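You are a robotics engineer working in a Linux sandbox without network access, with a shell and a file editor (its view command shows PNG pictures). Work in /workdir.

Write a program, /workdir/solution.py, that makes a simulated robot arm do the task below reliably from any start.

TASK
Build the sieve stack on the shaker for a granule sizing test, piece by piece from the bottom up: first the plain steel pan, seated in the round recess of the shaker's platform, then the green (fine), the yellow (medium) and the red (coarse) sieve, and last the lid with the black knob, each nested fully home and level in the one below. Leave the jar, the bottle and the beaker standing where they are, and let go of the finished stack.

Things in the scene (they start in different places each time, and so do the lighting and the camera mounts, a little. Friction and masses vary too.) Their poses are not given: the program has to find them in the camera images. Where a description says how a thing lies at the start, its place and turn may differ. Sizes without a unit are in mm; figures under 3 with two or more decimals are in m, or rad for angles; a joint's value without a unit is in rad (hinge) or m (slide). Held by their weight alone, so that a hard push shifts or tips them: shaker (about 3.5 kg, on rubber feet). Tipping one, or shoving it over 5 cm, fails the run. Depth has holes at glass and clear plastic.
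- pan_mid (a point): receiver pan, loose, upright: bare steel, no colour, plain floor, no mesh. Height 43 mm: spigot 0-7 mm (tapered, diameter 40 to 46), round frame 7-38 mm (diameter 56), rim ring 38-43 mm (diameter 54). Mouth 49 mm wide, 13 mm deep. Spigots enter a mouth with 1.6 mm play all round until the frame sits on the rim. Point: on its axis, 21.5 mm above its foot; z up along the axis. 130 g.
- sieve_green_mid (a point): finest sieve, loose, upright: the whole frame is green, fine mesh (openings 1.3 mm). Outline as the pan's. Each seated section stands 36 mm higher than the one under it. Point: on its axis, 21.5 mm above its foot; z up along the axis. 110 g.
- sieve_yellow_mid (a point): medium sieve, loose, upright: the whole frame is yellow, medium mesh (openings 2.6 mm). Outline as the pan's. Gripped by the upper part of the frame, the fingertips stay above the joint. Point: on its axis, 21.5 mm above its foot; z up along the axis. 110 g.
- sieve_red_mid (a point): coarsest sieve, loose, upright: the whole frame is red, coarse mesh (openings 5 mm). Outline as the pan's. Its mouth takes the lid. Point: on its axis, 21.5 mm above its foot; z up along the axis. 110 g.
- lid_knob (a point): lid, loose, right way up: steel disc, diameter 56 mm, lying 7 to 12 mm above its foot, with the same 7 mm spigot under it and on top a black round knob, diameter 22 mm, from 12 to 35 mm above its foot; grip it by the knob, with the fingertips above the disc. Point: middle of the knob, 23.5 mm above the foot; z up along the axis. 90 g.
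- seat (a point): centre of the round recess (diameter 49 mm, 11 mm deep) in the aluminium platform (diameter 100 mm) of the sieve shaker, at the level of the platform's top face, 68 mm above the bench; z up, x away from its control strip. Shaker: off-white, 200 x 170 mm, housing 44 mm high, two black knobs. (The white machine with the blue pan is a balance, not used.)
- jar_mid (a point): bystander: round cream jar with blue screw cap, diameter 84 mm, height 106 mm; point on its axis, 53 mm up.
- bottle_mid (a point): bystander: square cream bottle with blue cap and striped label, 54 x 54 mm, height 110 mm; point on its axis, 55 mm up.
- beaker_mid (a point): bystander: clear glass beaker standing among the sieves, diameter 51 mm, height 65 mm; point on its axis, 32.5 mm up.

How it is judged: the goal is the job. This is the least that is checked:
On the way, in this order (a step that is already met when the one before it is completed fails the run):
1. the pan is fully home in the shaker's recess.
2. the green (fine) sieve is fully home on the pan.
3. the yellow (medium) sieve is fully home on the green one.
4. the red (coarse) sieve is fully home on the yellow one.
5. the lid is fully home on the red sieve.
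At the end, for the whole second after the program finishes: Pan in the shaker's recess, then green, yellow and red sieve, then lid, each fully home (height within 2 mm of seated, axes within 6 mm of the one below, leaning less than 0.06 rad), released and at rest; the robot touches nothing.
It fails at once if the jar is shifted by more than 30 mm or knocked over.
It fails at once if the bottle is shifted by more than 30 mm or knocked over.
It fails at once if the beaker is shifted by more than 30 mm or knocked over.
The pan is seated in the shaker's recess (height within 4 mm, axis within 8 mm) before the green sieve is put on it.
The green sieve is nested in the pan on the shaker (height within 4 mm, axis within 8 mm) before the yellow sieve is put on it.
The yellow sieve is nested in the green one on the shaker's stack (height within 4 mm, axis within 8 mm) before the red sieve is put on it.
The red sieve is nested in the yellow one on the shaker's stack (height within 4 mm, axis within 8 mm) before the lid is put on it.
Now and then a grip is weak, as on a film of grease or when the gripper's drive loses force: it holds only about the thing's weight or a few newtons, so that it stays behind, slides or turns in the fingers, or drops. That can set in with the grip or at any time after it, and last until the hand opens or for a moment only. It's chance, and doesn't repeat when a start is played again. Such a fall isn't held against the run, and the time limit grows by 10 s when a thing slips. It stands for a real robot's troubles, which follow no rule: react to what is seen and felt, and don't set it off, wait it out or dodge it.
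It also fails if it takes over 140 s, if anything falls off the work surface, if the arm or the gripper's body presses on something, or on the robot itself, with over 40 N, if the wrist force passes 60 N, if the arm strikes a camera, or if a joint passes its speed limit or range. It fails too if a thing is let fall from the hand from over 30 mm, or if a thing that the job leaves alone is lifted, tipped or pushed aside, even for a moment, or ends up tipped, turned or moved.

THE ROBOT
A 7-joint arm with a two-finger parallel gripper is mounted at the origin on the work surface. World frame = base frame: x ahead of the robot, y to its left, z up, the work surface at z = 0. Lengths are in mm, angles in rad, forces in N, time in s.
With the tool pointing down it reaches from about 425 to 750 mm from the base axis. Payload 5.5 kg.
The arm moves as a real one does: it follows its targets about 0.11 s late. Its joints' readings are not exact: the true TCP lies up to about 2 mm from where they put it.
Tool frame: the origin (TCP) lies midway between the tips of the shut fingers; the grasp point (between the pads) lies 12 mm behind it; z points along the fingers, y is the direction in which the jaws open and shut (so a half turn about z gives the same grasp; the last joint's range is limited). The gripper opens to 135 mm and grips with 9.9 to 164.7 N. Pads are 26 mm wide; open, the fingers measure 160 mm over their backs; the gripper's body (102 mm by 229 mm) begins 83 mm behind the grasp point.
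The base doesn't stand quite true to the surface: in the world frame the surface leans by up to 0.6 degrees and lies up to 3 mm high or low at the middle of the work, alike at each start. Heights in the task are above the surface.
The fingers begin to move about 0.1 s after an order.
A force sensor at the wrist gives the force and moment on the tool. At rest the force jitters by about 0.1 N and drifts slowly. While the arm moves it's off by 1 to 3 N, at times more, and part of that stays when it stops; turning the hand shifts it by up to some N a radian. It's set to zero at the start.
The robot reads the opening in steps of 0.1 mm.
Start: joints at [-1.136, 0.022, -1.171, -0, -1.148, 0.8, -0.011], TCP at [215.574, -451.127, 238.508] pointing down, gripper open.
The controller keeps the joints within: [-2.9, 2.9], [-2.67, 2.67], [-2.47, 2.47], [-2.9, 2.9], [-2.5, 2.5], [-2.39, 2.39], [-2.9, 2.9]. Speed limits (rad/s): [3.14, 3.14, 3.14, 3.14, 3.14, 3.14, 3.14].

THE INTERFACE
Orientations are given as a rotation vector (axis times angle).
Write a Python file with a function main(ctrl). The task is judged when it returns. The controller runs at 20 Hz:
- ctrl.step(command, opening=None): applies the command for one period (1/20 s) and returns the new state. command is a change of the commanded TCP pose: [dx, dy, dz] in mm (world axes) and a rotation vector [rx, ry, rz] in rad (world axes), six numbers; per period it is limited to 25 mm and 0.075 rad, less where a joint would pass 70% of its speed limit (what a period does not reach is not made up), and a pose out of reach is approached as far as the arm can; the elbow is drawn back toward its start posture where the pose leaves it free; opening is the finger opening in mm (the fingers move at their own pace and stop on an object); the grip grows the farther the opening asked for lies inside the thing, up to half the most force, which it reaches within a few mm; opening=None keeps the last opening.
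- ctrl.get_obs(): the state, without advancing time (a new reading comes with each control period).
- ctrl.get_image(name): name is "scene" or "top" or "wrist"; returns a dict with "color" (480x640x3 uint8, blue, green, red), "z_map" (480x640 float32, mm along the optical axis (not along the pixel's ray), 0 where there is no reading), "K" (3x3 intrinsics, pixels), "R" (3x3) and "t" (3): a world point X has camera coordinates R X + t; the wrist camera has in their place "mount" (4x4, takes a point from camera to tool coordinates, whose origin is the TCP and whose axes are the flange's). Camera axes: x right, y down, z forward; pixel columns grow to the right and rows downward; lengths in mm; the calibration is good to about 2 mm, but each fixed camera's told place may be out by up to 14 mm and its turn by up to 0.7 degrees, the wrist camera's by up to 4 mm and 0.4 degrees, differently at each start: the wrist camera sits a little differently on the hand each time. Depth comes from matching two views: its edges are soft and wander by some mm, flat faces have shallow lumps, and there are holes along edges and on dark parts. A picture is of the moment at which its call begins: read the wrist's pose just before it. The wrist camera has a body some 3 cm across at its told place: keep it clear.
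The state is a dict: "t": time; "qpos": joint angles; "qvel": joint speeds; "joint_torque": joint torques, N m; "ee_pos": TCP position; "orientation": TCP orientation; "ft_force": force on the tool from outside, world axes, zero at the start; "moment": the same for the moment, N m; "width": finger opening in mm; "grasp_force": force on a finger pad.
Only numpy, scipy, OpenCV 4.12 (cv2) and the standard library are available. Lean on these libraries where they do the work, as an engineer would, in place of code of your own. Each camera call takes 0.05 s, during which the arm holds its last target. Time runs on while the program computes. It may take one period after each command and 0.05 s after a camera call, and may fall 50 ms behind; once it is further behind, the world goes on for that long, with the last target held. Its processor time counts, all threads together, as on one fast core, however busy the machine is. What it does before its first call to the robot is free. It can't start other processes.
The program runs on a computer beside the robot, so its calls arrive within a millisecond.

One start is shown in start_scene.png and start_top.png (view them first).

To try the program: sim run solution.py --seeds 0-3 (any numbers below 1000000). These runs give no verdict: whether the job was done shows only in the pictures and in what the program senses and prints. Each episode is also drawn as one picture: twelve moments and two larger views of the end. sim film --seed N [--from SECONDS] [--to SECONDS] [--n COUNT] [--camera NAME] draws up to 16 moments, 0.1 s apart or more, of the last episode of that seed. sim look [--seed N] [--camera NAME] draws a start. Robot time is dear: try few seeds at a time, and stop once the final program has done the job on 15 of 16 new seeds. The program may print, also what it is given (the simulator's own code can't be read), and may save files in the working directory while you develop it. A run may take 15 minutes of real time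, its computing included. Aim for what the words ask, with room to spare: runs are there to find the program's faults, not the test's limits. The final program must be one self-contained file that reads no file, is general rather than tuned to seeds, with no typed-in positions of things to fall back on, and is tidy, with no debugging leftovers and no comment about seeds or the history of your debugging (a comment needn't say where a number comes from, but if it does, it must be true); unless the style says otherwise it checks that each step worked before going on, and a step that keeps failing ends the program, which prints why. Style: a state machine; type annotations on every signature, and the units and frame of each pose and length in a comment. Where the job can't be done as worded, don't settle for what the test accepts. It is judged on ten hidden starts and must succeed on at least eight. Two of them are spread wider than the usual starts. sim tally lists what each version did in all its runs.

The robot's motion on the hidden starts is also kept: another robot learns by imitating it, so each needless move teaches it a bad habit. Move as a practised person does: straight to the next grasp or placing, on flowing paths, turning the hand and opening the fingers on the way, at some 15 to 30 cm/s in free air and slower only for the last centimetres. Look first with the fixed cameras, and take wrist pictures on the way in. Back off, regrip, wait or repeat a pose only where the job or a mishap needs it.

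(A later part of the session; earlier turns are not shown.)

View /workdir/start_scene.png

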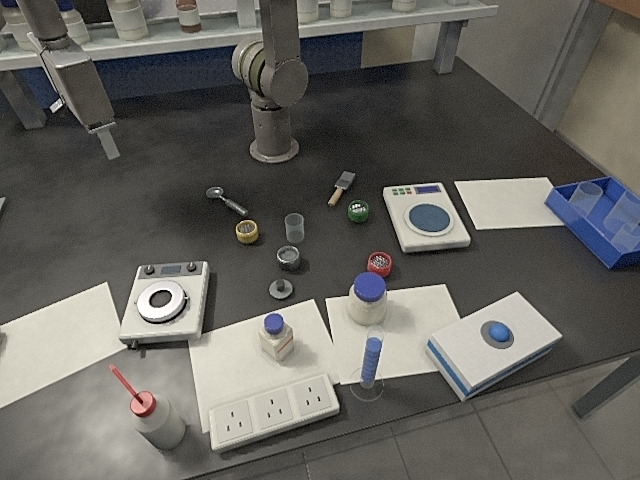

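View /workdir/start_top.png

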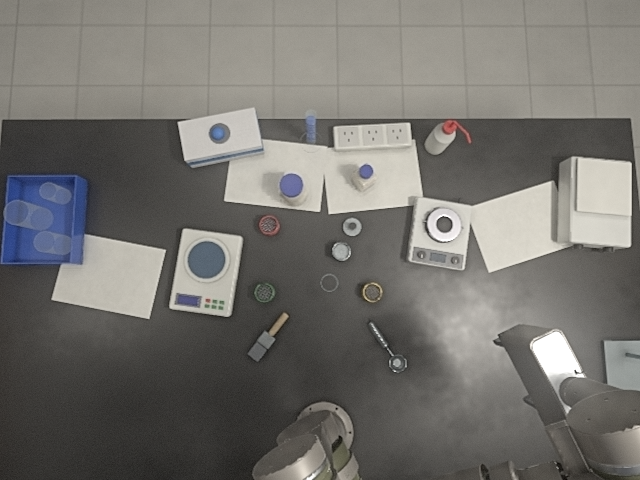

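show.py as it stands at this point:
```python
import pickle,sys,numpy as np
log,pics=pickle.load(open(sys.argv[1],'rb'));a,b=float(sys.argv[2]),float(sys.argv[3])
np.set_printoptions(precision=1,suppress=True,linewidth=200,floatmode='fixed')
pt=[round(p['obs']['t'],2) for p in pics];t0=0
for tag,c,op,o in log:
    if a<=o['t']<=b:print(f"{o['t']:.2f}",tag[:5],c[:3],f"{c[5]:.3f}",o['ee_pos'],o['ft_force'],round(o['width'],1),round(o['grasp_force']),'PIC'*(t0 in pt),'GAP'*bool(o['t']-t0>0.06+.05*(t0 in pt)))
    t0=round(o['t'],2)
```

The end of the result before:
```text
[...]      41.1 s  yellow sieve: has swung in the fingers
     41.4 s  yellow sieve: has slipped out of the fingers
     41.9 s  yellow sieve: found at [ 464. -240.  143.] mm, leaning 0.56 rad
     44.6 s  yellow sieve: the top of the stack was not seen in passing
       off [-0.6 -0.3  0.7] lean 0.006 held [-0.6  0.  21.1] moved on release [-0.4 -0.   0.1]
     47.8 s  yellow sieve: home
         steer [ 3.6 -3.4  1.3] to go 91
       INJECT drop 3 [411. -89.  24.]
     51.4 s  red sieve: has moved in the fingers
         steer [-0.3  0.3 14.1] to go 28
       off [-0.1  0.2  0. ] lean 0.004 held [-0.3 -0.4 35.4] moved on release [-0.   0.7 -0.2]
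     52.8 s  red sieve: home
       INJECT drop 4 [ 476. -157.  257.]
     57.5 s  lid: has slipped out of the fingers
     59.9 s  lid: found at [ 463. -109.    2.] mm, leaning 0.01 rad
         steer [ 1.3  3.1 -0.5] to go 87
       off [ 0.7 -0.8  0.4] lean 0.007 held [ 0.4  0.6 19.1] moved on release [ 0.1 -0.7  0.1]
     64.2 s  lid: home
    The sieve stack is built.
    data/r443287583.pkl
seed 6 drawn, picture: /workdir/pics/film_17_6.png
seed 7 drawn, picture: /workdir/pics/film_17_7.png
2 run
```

```bash
cd /workdir; sim tally; sim film --seed 6 --from 48 --to 65 --n 16
```

View /workdir/pics/film_17_6.png

```text
version 1, grab.py: 8 runs, on seeds 0-7; peak wrist force 0 N, highest fall 0 mm, largest shift of a thing to be left alone 0 mm
version 2, ex.py: 1 runs, on seeds 1; peak wrist force 9 N, highest fall 0 mm, largest shift of a thing to be left alone 0 mm
version 3, dev.py: 1 runs, on seeds 1; peak wrist force 23 N, highest fall 1 mm, largest shift of a thing to be left alone 0 mm
version 4, dev.py: 1 runs, on seeds 1; peak wrist force 25 N, highest fall 1 mm, largest shift of a thing to be left alone 0 mm
version 5, dev.py: 4 runs, on seeds 2-5; peak wrist force 18 N, highest fall 0 mm, largest shift of a thing to be left alone 0 mm
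version 6, dev.py: 2 runs, on seeds 6-7; peak wrist force 18 N, highest fall 133 mm, largest shift of a thing to be left alone 0 mm
The program as it stands hasn't run.
picture: /workdir/pics/part_0_6.png
```

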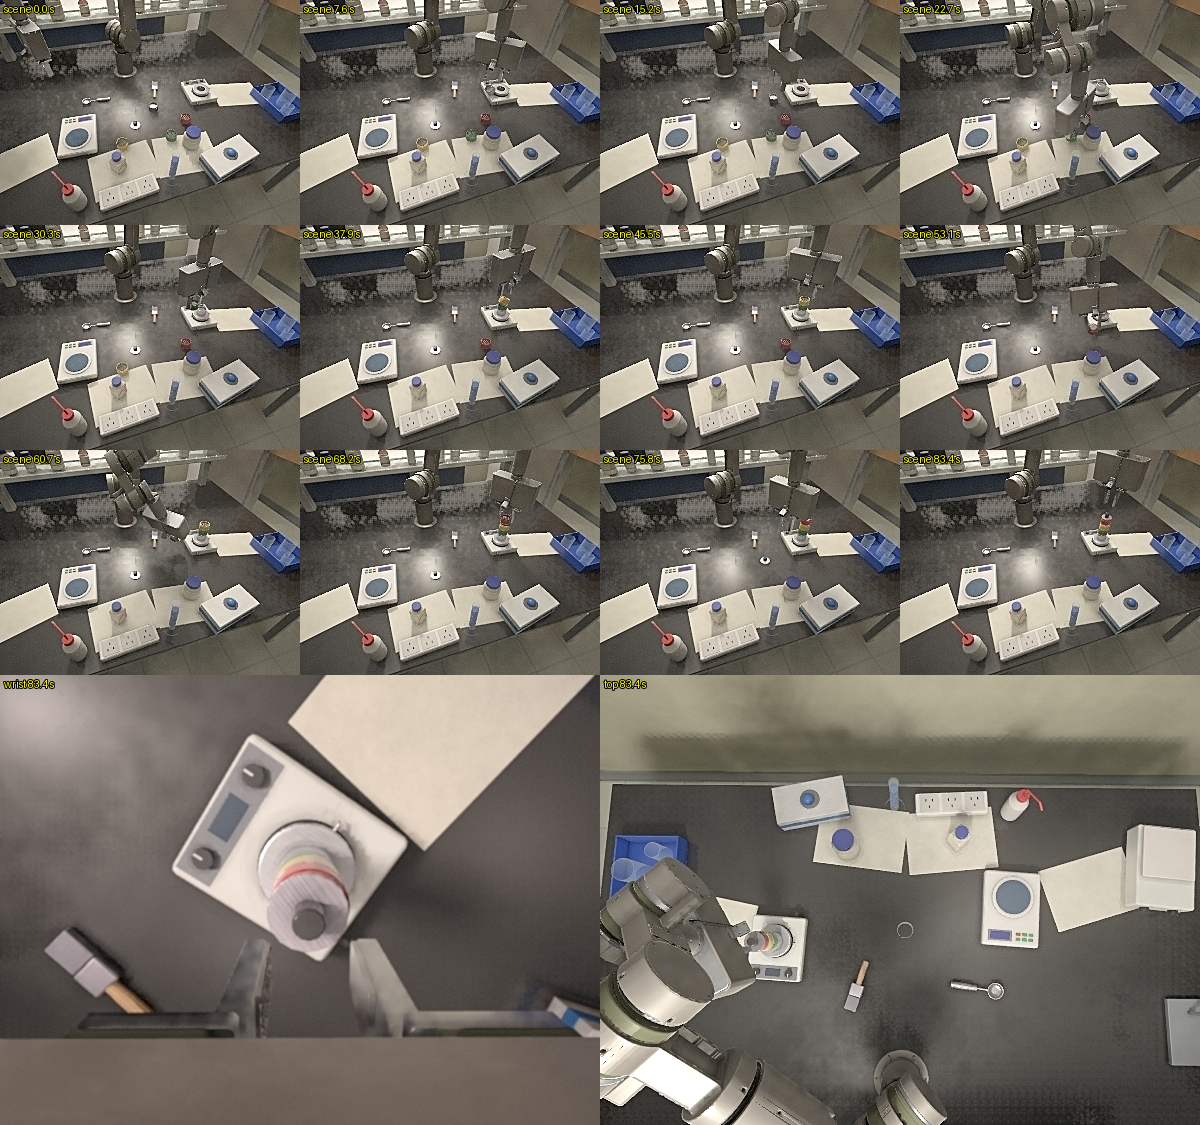

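View /workdir/pics/part_0_6.png

```bash
cd /workdir; python3 show.py data/r443287583.pkl 3.8 11 | cut -c1-110; python3 show.py data/r443287583.pkl 63 67
```

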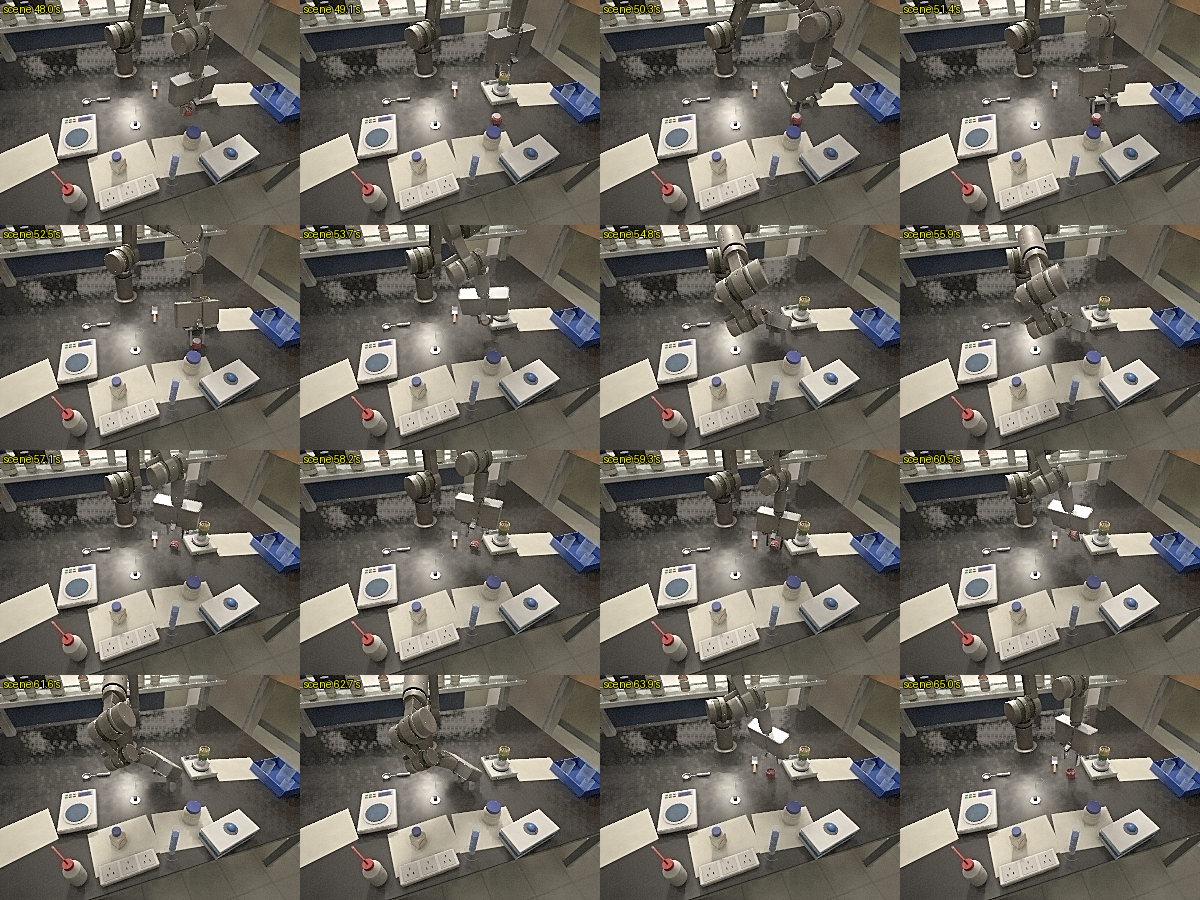

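```text
3.80 carry [ -3.1 -10.0   7.2] 0.000 [528.9 -25.9  64.0] [-1.1  4.3 -0.8] 54.8 82  
3.85 carry [ -3.6 -11.7   6.7] 0.000 [527.1 -32.8  72.6] [-1.9  3.3  0.4] 54.8 82  
3.90 carry [ -3.8 -12.1   5.9] 0.000 [524.3 -42.3  80.2] [-2.9  2.2  0.6] 54.8 82  
3.95 carry [ -3.8 -12.3   5.4] 0.000 [521.0 -53.5  87.1] [-2.0  1.3 -0.0] 54.8 82  
4.00 carry [ -3.9 -12.5   5.0] 0.000 [517.5 -65.4  93.1] [-1.4  1.7 -0.6] 54.8 82  
4.05 carry [ -3.9 -12.6   4.7] 0.000 [513.7 -77.8  98.6] [-1.7  2.5 -1.3] 54.8 82  
4.10 carry [ -3.9 -12.7   4.5] 0.000 [509.9 -90.3 103.7] [-2.5  1.3 -1.1] 54.8 82  
4.15 carry [ -3.9 -12.7   4.3] 0.000 [ 506.0 -102.9  108.4] [-3.3  0.4 -0.7] 54.8 82  
4.20 carry [ -3.9 -12.7   4.3] 0.000 [ 502.1 -115.6  112.9] [-2.5  0.5 -0.8] 54.8 82  
4.25 carry [ -3.9 -12.7   4.3] 0.000 [ 498.2 -128.4  117.3] [-2.0  1.2 -1.8] 54.8 82  
4.35 carry [ -3.8 -12.8   4.2] 0.000 [ 491.9 -149.1  124.6] [-2.1  2.4 -0.6] 54.8 82 PIC 
4.40 carry [ -3.6 -12.9   4.0] 0.000 [ 489.4 -157.3  127.2] [-1.2  2.7 -2.2] 54.8 82  
4.45 carry [ -3.5 -13.1   3.6] 0.000 [ 486.3 -167.8  130.9] [-1.2  3.6 -2.4] 54.8 82  
4.50 carry [ -3.4 -13.3   2.9] 0.000 [ 483.3 -180.0  135.7] [-2.8  2.4 -1.9] 54.8 82  
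4.55 carry [ -3.3 -13.4   1.9] 0.000 [ 480.3 -193.0  140.9] [-1.3  1.8  0.3] 54.8 82  
4.60 carry [ -3.0 -12.4   0.3] 0.000 [ 476.7 -206.1  144.7] [-2.4  1.5  1.2] 58.5 0  
4.65 carry [ -2.3 -10.0  -1.8] 0.000 [ 472.6 -218.6  146.7] [-2.6  0.9  0.8] 60.8 0  
4.70 carry [-1.4 -6.9 -4.2] 0.000 [ 468.9 -229.8  146.7] [-3.1 -0.2  2.1] 61.5 0  
4.75 carry [-0.5 -3.6 -6.2] 0.000 [ 466.4 -239.1  144.8] [-2.4 -0.4  1.2] 57.5 0  
4.85 carry [-0.3 -2.2 -3.7] 0.000 [ 463.9 -249.6  139.8] [-1.9  0.7  0.6] 46.0 0 PIC 
4.90 carry [-0.2 -1.1 -1.9] 0.000 [ 464.0 -252.2  137.1] [-2.8  0.8  0.6] 44.7 0  
4.95 carry [-0.1 -0.4 -0.6] 0.000 [ 464.3 -254.4  133.8] [-2.0  0.9 -0.2] 44.3 0  
5.00 carry [0.0 0.0 0.0] 0.000 [ 464.2 -255.8  130.9] [-2.1  1.2  0.0] 44.1 0  
5.05 carry [0.0 0.0 0.0] 0.000 [ 464.0 -256.3  129.2] [-2.3  2.4  4.3] 44.0 2  
5.10 carry [0.0 0.0 0.0] 0.000 [ 463.9 -256.6  128.5] [-2.7  4.0 10.0] 44.0 5  
5.15 searc [0.0 0.0 0.0] 0.000 [ 463.9 -256.8  128.3] [-2.6  3.7 11.2] 44.0 5  
5.20 searc [0.0 0.0 0.0] 0.000 [ 463.9 -256.8  128.3] [-2.8  4.0 11.5] 44.0 5  
5.25 searc [0.0 0.0 0.0] 0.000 [ 464.0 -256.9  128.2] [-2.0  2.5  5.5] 48.4 2  
5.30 searc [0.0 0.0 0.0] 0.000 [ 464.1 -257.0  128.0] [-1.5  1.0  1.2] 56.6 0  
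5.49 searc [0.0 0.0 0.0] 0.000 [ 463.4 -257.0  126.2] [-2.2  1.8 -0.0] 72.6 0 PIC GAP
5.54 searc [0.0 0.0 0.0] 0.000 [ 463.3 -257.1  126.0] [-2.5  2.1 -0.1] 72.9 0  
5.64 searc [0.0 0.0 0.0] 0.000 [ 463.7 -257.4  125.8] [-2.1  1.5 -0.2] 73.0 0 PIC 
5.69 searc [0.0 0.0 0.0] 0.000 [ 463.7 -257.5  125.7] [-2.0  1.5  0.1] 73.0 0  
5.79 reach [0.0 0.0 1.3] 0.000 [ 463.7 -257.5  125.6] [-2.2  1.7  0.1] 73.0 0 PIC 
5.84 reach [0.1 0.2 3.0] 0.000 [ 463.7 -257.5  125.6] [-2.1  1.7  0.2] 73.0 0  
5.89 reach [0.4 1.1 5.1] 0.000 [ 463.7 -257.5  125.7] [-2.1  1.6 -0.2] 73.0 0  
5.94 reach [1.4 3.5 5.6] 0.000 [ 464.8 -258.1  127.1] [-2.4  1.0 -2.5] 73.0 0  
5.99 reach [2.4 5.8 3.2] 0.000 [ 466.1 -258.2  131.2] [-2.3 -1.0  0.1] 73.0 0  
6.04 reach [3.3 8.0 0.8] 0.000 [ 467.3 -254.9  135.3] [-2.5 -0.2  1.3] 73.0 0  
6.09 reach [ 3.1  7.5 -1.9] 0.000 [ 468.8 -248.8  137.7] [-2.9  0.1  1.3] 73.0 0  
6.14 reach [ 2.0  4.9 -4.4] 0.000 [ 471.1 -241.3  138.3] [-3.9  2.4 -0.8] 73.0 0  
6.19 reach [ 1.0  2.4 -6.8] 0.000 [ 474.1 -234.7  138.8] [-0.1  2.1  2.1] 73.0 0  
6.24 reach [ 0.2  0.4 -8.4] 0.000 [ 474.8 -228.9  136.8] [-2.5  3.7  3.0] 73.0 0  
6.29 reach [ 0.0  0.0 -6.7] 0.000 [ 474.9 -225.4  131.0] [-3.1  2.8  2.0] 73.0 0  
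6.34 reach [ 0.0  0.0 -5.4] 0.000 [ 474.7 -223.7  123.8] [-2.6  2.7 -0.2] 73.0 0  
6.39 reach [ 0.0  0.0 -5.3] 0.000 [ 475.1 -223.2  117.5] [-2.2  2.1 -0.4] 73.0 0  
6.44 reach [ 0.0  0.0 -5.3] 0.000 [ 475.9 -223.4  112.0] [-1.8  1.9  0.0] 73.0 0  
6.49 reach [ 0.0  0.0 -5.0] 0.000 [ 476.6 -223.6  107.0] [-2.1  2.3  0.5] 73.0 0  
6.54 reach [ 0.0  0.0 -3.0] 0.000 [ 477.1 -223.8  102.4] [-2.0  1.9 -0.8] 73.0 0  
6.59 reach [ 0.0  0.0 -1.3] 0.000 [ 477.4 -224.0   98.6] [-1.9  1.5 -0.5] 73.0 0  
6.64 grip [0.0 0.0 0.0] 0.000 [ 477.7 -224.1   96.1] [-1.2  1.5 -0.1] 73.0 0  
6.69 grip [0.0 0.0 0.0] 0.000 [ 477.8 -224.1   94.6] [-1.9  2.0 -0.3] 73.0 0  
6.74 grip [0.0 0.0 0.0] 0.000 [ 477.8 -224.1   93.7] [-2.2  1.4 -0.2] 68.6 0  
6.79 grip [0.0 0.0 0.0] 0.000 [ 477.8 -224.1   93.1] [-2.2  1.5  0.1] 60.6 0  
6.84 grip [0.0 0.0 0.0] 0.000 [ 477.8 -224.1   92.8] [-2.7  3.6 10.4] 54.7 82  
6.89 grip [0.0 0.0 0.0] 0.000 [ 477.8 -224.1   92.8] [-3.2  4.3 15.0] 54.7 82  
6.99 carry [0.0 0.0 1.3] 0.000 [ 477.8 -224.1   92.8] [-3.3  4.2 15.1] 54.7 82 PIC 
7.04 carry [0.0 0.0 3.1] 0.000 [ 477.8 -224.1   92.8] [-3.2  4.4 15.1] 54.7 82  
7.09 carry [0.0 0.0 5.4] 0.000 [ 477.8 -224.1   92.8] [-3.7  4.5 11.0] 54.7 82  
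7.14 carry [0.0 0.0 7.7] 0.000 [ 478.7 -224.5   93.8] [-3.5  2.6 -3.3] 54.7 82  
7.19 carry [0.0 0.0 9.8] 0.000 [ 480.0 -225.1   98.0] [-1.1  1.3 -2.8] 54.7 82  
7.24 carry [0.0 0.1 9.7] 0.000 [ 479.5 -224.9  105.0] [-1.8  1.5 -1.6] 54.7 82  
7.29 carry [0.5 1.1 7.3] 0.004 [ 478.6 -224.5  113.3] [-2.5  0.9  0.1] 54.7 82  
7.34 carry [0.8 1.6 4.8] 0.018 [ 478.7 -223.9  121.3] [-1.8  1.1 -0.4] 54.7 82  
7.39 carry [0.8 1.7 3.4] 0.033 [ 479.2 -222.9  128.5] [-2.4  1.3 -0.7] 54.7 82  
7.44 carry [0.8 1.7 2.6] 0.044 [ 479.8 -221.4  134.4] [-2.5  1.5 -0.2] 54.7 82  
7.49 carry [0.8 1.6 2.1] 0.054 [ 480.7 -219.8  138.6] [-2.3  1.4 -0.1] 54.7 82  
7.54 carry [0.7 1.5 1.6] 0.058 [ 481.6 -218.2  141.5] [-3.0  1.4 -0.2] 54.7 82  
7.59 carry [0.6 1.4 1.3] 0.059 [ 482.4 -216.6  143.6] [-2.3  2.1 -0.3] 54.7 82  
7.64 carry [0.6 1.3 1.1] 0.059 [ 483.0 -215.1  145.3] [-1.9  2.0 -1.3] 54.7 82  
7.69 carry [0.6 1.2 1.0] 0.059 [ 483.7 -213.7  146.7] [-2.9  2.8 -1.2] 54.7 82  
7.74 carry [0.5 1.1 0.9] 0.059 [ 484.3 -212.4  147.9] [-2.6  1.9 -1.8] 54.7 82  
7.79 carry [0.5 1.1 0.8] 0.059 [ 484.9 -211.2  149.0] [-2.9  1.7 -1.1] 54.7 82  
7.84 carry [0.5 1.1 0.7] 0.059 [ 485.4 -210.0  149.9] [-3.0  1.1 -1.8] 54.7 82  
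7.89 carry [0.5 1.1 0.7] 0.059 [ 486.0 -208.9  150.8] [-3.9  1.8 -0.7] 54.7 82  
7.94 carry [0.5 1.1 0.6] 0.059 [ 486.5 -207.8  151.6] [-3.9  1.6 -1.0] 54.7 82  
7.99 carry [0.5 1.1 0.6] 0.059 [ 487.1 -206.7  152.3] [-4.3  0.8  0.0] 54.7 82  
8.04 carry [0.5 1.1 0.6] 0.059 [ 487.6 -205.7  153.0] [-4.0  1.0 -0.8] 54.7 82  
8.09 carry [0.5 1.1 0.5] 0.059 [ 488.1 -204.6  153.7] [-4.9  1.4 -1.2] 54.7 82  
8.14 carry [0.5 1.1 0.5] 0.059 [ 488.6 -203.6  154.4] [-4.8  1.4 -1.0] 54.7 82  
8.19 carry [0.5 1.1 0.4] 0.059 [ 489.2 -202.5  155.0] [-5.2  1.1 -1.3] 54.7 82  
8.24 carry [0.6 1.2 0.4] 0.059 [ 489.7 -201.4  155.6] [-4.6  0.3 -1.3] 54.7 82  
8.29 carry [0.6 1.2 0.3] 0.059 [ 490.3 -200.3  156.1] [-4.7 -0.4 -1.4] 54.7 82  
8.34 carry [0.6 1.3 0.3] 0.058 [ 490.9 -199.1  156.6] [-4.4  0.5 -1.6] 54.7 82  
8.39 carry [0.6 1.4 0.1] 0.056 [ 491.5 -197.8  157.1] [-6.1  0.9 -1.9] 54.7 82  
8.44 carry [ 0.6  1.3 -0.0] 0.050 [ 492.2 -196.6  157.4] [-5.2  0.9 -0.9] 54.7 82  
8.49 carry [ 0.6  1.2 -0.2] 0.041 [ 492.8 -195.3  157.7] [-5.4  0.4 -1.1] 54.7 82  
8.54 carry [ 0.5  1.1 -0.4] 0.029 [ 493.4 -194.0  157.8] [-6.0  0.4 -0.8] 54.7 82  
8.59 carry [ 0.5  1.0 -0.6] 0.025 [ 493.9 -192.7  157.8] [-5.4  0.4 -0.3] 54.7 82  
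8.64 carry [ 0.6  1.2 -1.1] 0.022 [ 494.3 -191.6  157.8] [-5.5 -0.0 -1.2] 54.7 82  
8.69 carry [ 0.7  1.5 -2.5] 0.019 [ 494.8 -190.4  157.8] [-5.6 -0.4 -1.2] 54.7 82  
8.74 carry [ 0.6  1.2 -4.7] 0.006 [ 495.3 -189.1  157.8] [-5.4 -0.3 -1.3] 54.7 82  
8.79 carry [ 0.1  0.2 -3.1] 0.000 [ 494.8 -187.4  156.6] [-6.4  0.3  0.4] 54.7 82  
8.84 carry [ 0.0  0.0 -1.3] 0.000 [ 494.3 -186.2  153.5] [-5.9 -0.0 -1.4] 54.7 82  
8.94 carry [-0.0 -0.0  1.4] 0.000 [ 494.4 -185.6  149.0] [-5.9 -0.3 -1.9] 54.7 82 PIC 
8.99 carry [-0.1 -0.3  3.0] 0.000 [ 494.4 -185.5  148.6] [-5.9  0.0 -1.2] 54.7 82  
9.04 carry [-0.6 -1.4  5.2] 0.000 [ 494.4 -185.5  148.6] [-6.0  0.1 -1.1] 54.7 82  
9.09 carry [-1.8 -4.0  5.7] 0.000 [ 495.1 -185.8  149.5] [-6.6  0.3 -3.9] 54.7 82  
9.14 carry [-3.1 -6.6  3.7] 0.000 [ 496.1 -187.5  153.3] [-3.3  1.4 -1.6] 54.7 82  
9.19 carry [-4.2 -9.1  1.5] 0.000 [ 494.9 -191.6  157.9] [-4.2  2.2 -0.4] 54.7 82  
9.24 carry [ -5.2 -11.2  -0.7] 0.000 [ 492.2 -198.4  161.3] [-4.6  1.3 -0.1] 54.7 82  
9.29 carry [ -5.7 -12.1  -2.8] 0.000 [ 487.9 -207.5  162.6] [-5.0  0.7  0.1] 54.7 82  
9.34 carry [ -4.7 -10.1  -5.2] 0.000 [ 482.9 -218.2  162.5] [-5.2 -0.6 -1.0] 54.7 82  
9.39 carry [-3.3 -7.2 -7.1] 0.000 [ 477.4 -228.9  161.9] [-5.1 -1.5  1.6] 54.7 82  
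9.44 carry [-2.2 -4.7 -9.1] 0.000 [ 471.2 -237.4  158.1] [-7.5 -2.5  0.8] 54.7 82  
9.49 carry [-1.0 -2.1 -9.7] 0.000 [ 466.9 -244.0  151.7] [-7.8 -1.9  1.1] 54.7 82  
9.59 carry [-0.2 -0.4 -7.9] 0.000 [ 463.8 -251.5  137.9] [-6.4 -0.4 -1.3] 54.7 82 PIC 
9.64 carry [-0.0  0.0 -5.9] 0.000 [ 463.6 -252.9  132.8] [-6.0 -0.4  0.1] 54.7 82  
9.69 carry [-0.0  0.0 -5.4] 0.000 [ 463.7 -253.7  127.1] [-5.9 -0.5 -1.0] 54.7 82  
9.74 carry [-0.0  0.0 -5.4] 0.000 [ 463.9 -254.2  121.5] [-6.1 -0.7 -1.5] 54.7 82  
9.79 carry [-0.0  0.0 -5.4] 0.000 [ 464.0 -254.5  116.2] [-5.9  0.1 -1.1] 54.7 82  
9.84 carry [ 0.0  0.0 -4.2] 0.000 [ 464.1 -254.6  110.7] [-5.4 -0.3 -0.9] 54.7 82  
9.89 carry [ 0.0  0.0 -2.1] 0.000 [ 463.9 -254.7  105.3] [-5.2 -0.2 -1.9] 54.7 82  
9.94 seat [-0.1 -0.0 -1.0] 0.000 [ 463.7 -254.7  101.0] [-5.4 -0.5 -1.8] 54.7 82  
9.99 seat [-0.1 -0.0 -1.0] 0.000 [ 463.4 -254.7   98.2] [-5.5 -0.0 -1.7] 54.7 82  
10.04 seat [-0.0 -0.0 -1.0] 0.000 [ 463.3 -254.8   96.4] [-5.6  0.0 -1.2] 54.7 82  
10.09 seat [-0.0  0.0 -1.0] 0.000 [ 463.3 -254.9   95.1] [-5.8 -0.3 -1.1] 54.7 82  
10.14 seat [-0.0  0.0 -1.0] 0.000 [ 463.3 -254.9   93.9] [-6.0 -0.0 -1.2] 54.7 82  
10.19 seat [-0.0  0.0 -1.0] 0.000 [ 463.3 -255.0   92.8] [-6.1 -0.4 -1.3] 54.7 82  
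10.24 seat [-0.0  0.0 -1.0] 0.000 [ 463.2 -255.0   91.7] [-5.7 -0.1 -1.3] 54.7 82  
10.29 seat [-0.0  0.0 -1.0] 0.000 [ 463.2 -255.0   90.6] [-5.8  0.2 -1.1] 54.7 82  
10.34 seat [-0.0  0.0 -1.0] 0.000 [ 463.2 -255.0   89.5] [-5.9 -0.4 -1.3] 54.7 82  
10.39 seat [ 0.0  0.0 -1.0] 0.000 [ 463.1 -254.9   88.4] [-6.2 -0.6 -0.9] 54.7 82  
10.44 seat [ 0.0  0.0 -0.6] 0.000 [ 463.1 -254.9   87.4] [-5.9 -0.2 -1.2] 54.7 82  
10.49 seat [ 0.0  0.0 -0.6] 0.000 [ 463.1 -254.9   86.5] [-5.8 -0.0 -1.1] 54.7 82  
10.54 seat [ 0.0  0.0 -0.6] 0.000 [ 463.1 -254.9   85.9] [-8.0 -0.7 10.3] 54.7 82  
10.59 seat [0.0 0.0 2.0] 0.000 [ 463.1 -255.0   85.9] [-8.7 -0.1 13.9] 54.7 82  
10.64 relea [0.0 0.0 0.0] 0.000 [ 463.1 -255.0   85.9] [-8.7 -0.3 13.7] 54.7 82  
10.69 relea [0.0 0.0 0.0] 0.000 [ 463.1 -255.0   85.9] [-8.7 -0.2 13.7] 54.7 82  
10.74 relea [0.0 0.0 0.0] 0.000 [ 463.0 -254.9   85.8] [-7.4  0.9 -0.9] 59.0 0  
10.79 relea [0.0 0.0 0.0] 0.000 [ 463.1 -254.9   85.8] [-6.1 -0.3 -0.8] 66.9 0  
10.84 relea [0.0 0.0 0.0] 0.000 [ 463.1 -254.9   85.8] [-6.6  0.1 -0.6] 70.8 0  
10.94 reach [0.0 0.0 1.4] 0.000 [ 463.1 -254.9   85.8] [-5.8 -0.1 -0.3] 72.7 0 PIC 
10.99 reach [0.0 0.0 2.9] 0.000 [ 463.1 -254.9   85.8] [-5.7  0.0 -0.0] 72.9 0  
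63.04 carry [ 0.2  0.0 -6.2] 0.000 [ 462.0 -252.9  272.5] [-5.5  0.2 -1.4] 20.7 82  
63.09 carry [ 0.3  0.0 -5.7] 0.000 [ 462.4 -253.1  265.4] [-4.8  0.6 -1.4] 20.7 82  
63.14 carry [ 0.2  0.0 -5.7] 0.000 [ 462.7 -253.3  259.0] [-5.2 -0.2 -1.4] 20.7 82  
63.19 carry [ 0.1  0.0 -5.5] 0.000 [ 463.1 -253.5  253.1] [-4.8 -0.3 -1.8] 20.7 82  
63.24 carry [ 0.0  0.0 -4.3] 0.000 [ 463.4 -253.7  247.6] [-5.3 -0.9 -2.6] 20.7 82  
63.29 carry [ 0.0  0.0 -2.2] 0.000 [ 463.6 -253.8  242.7] [-5.1  0.1 -1.2] 20.7 82  
63.34 seat [ 0.1  0.1 -1.0] 0.000 [ 463.7 -253.9  239.0] [-5.1  0.2 -1.9] 20.7 82  
63.39 seat [ 0.1  0.1 -1.0] 0.000 [ 463.7 -253.9  236.8] [-5.6 -0.0 -1.9] 20.7 82  
63.44 seat [ 0.0  0.1 -1.0] 0.000 [ 463.8 -253.9  235.6] [-5.5 -0.0 -1.0] 20.7 82  
63.49 seat [ 0.0  0.1 -1.0] 0.000 [ 463.9 -254.0  234.7] [-5.4 -0.0 -0.9] 20.7 82  
63.54 seat [ 0.0  0.1 -1.0] 0.000 [ 464.0 -254.0  233.9] [-5.6 -0.3 -1.1] 20.7 82  
63.59 seat [ 0.0  0.1 -1.0] 0.000 [ 464.0 -254.0  233.0] [-5.4  0.4 -0.9] 20.7 82  
63.64 seat [ 0.0  0.1 -1.0] 0.000 [ 464.0 -254.1  232.1] [-5.7  0.2 -0.8] 20.7 82  
63.69 seat [ 0.0  0.1 -1.0] 0.000 [ 464.1 -254.1  231.1] [-5.5  0.4 -0.8] 20.7 82  
63.74 seat [ 0.0  0.1 -1.0] 0.000 [ 464.1 -254.1  230.1] [-5.3  0.4 -1.2] 20.7 82  
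63.79 seat [ 0.0  0.1 -1.0] 0.000 [ 464.1 -254.1  229.1] [-4.8  0.6 -0.9] 20.7 82  
63.84 seat [ 0.0  0.1 -0.6] 0.000 [ 464.1 -254.1  228.1] [-5.1  0.3 -1.4] 20.7 82  
63.89 seat [ 0.0  0.1 -0.6] 0.000 [ 464.0 -254.1  227.2] [-5.4  0.4 -1.4] 20.7 82  
63.94 seat [ 0.0  0.1 -0.6] 0.000 [ 464.2 -253.9  226.8] [-6.1  0.2  9.3] 20.7 82  
63.99 seat [0.0 0.0 2.1] 0.000 [ 464.4 -253.7  226.8] [-7.0 -0.2  8.2] 20.7 82  
64.04 relea [0.0 0.0 0.0] 0.000 [ 464.5 -253.6  226.8] [-6.2 -0.5  6.1] 20.7 82  
64.09 relea [0.0 0.0 0.0] 0.000 [ 464.6 -253.5  226.8] [-6.3 -0.5  6.1] 20.7 82  
64.14 relea [0.0 0.0 0.0] 0.000 [ 464.6 -253.4  226.7] [-5.5  0.4 -1.1] 25.1 0  
64.19 relea [0.0 0.0 0.0] 0.000 [ 464.6 -253.3  226.7] [-5.4  0.4 -0.8] 32.9 0  
64.24 relea [0.0 0.0 0.0] 0.000 [ 464.7 -253.2  226.7] [-5.4  0.4 -0.7] 36.9 0  
64.34 withd [0.0 0.0 1.5] 0.000 [ 464.8 -252.9  226.7] [-5.4  0.2 -0.1] 38.8 0 PIC 
64.39 withd [0.0 0.0 2.9] 0.000 [ 464.9 -252.8  226.7] [-5.1  0.1 -0.6] 38.9 0  
64.44 withd [0.0 0.0 5.5] 0.000 [ 465.7 -253.2  228.0] [-5.7  0.3 -2.9] 38.9 0  
64.49 withd [0.0 0.0 7.7] 0.000 [ 466.4 -253.4  232.2] [-5.1  0.1 -2.0] 39.0 0  
64.54 withd [0.0 0.0 9.8] 0.000 [ 466.0 -253.2  239.2] [-6.1  0.9 -0.9] 39.0 0  
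64.59 withd [0.0 0.0 9.4] 0.000 [ 465.8 -253.0  247.7] [-6.5  0.3 -0.6] 39.0 0  
64.64 withd [0.0 0.0 7.3] 0.000 [ 465.9 -253.0  257.0] [-6.0 -0.2  0.6] 39.0 0  
64.69 withd [0.0 0.0 5.6] 0.000 [ 465.7 -252.9  265.7] [-6.6 -0.7  0.9] 39.0 0  
64.74 withd [0.0 0.0 5.4] 0.000 [ 465.5 -252.8  273.0] [-5.8 -0.1  0.6] 39.0 0  
64.79 withd [0.0 0.0 5.4] 0.000 [ 465.1 -252.6  279.0] [-5.3 -0.1 -0.3] 39.0 0  
64.84 withd [0.0 0.0 5.1] 0.000 [ 464.7 -252.4  284.6] [-4.8  0.2 -0.5] 39.0 0  
64.89 withd [0.0 0.0 2.9] 0.000 [ 464.2 -252.0  289.7] [-5.0  0.6  0.6] 39.0 0  
64.94 withd [0.0 0.0 1.5] 0.000 [ 463.4 -251.6  293.8] [-5.6 -0.0  1.3] 39.0 0  
64.99 withd [0.0 0.0 0.0] 0.000 [ 463.2 -251.5  296.4] [-5.2 -0.1  1.4] 39.0 0  
65.04 withd [0.0 0.0 0.0] 0.000 [ 463.5 -251.7  297.7] [-5.4  0.1  0.8] 39.0 0
```

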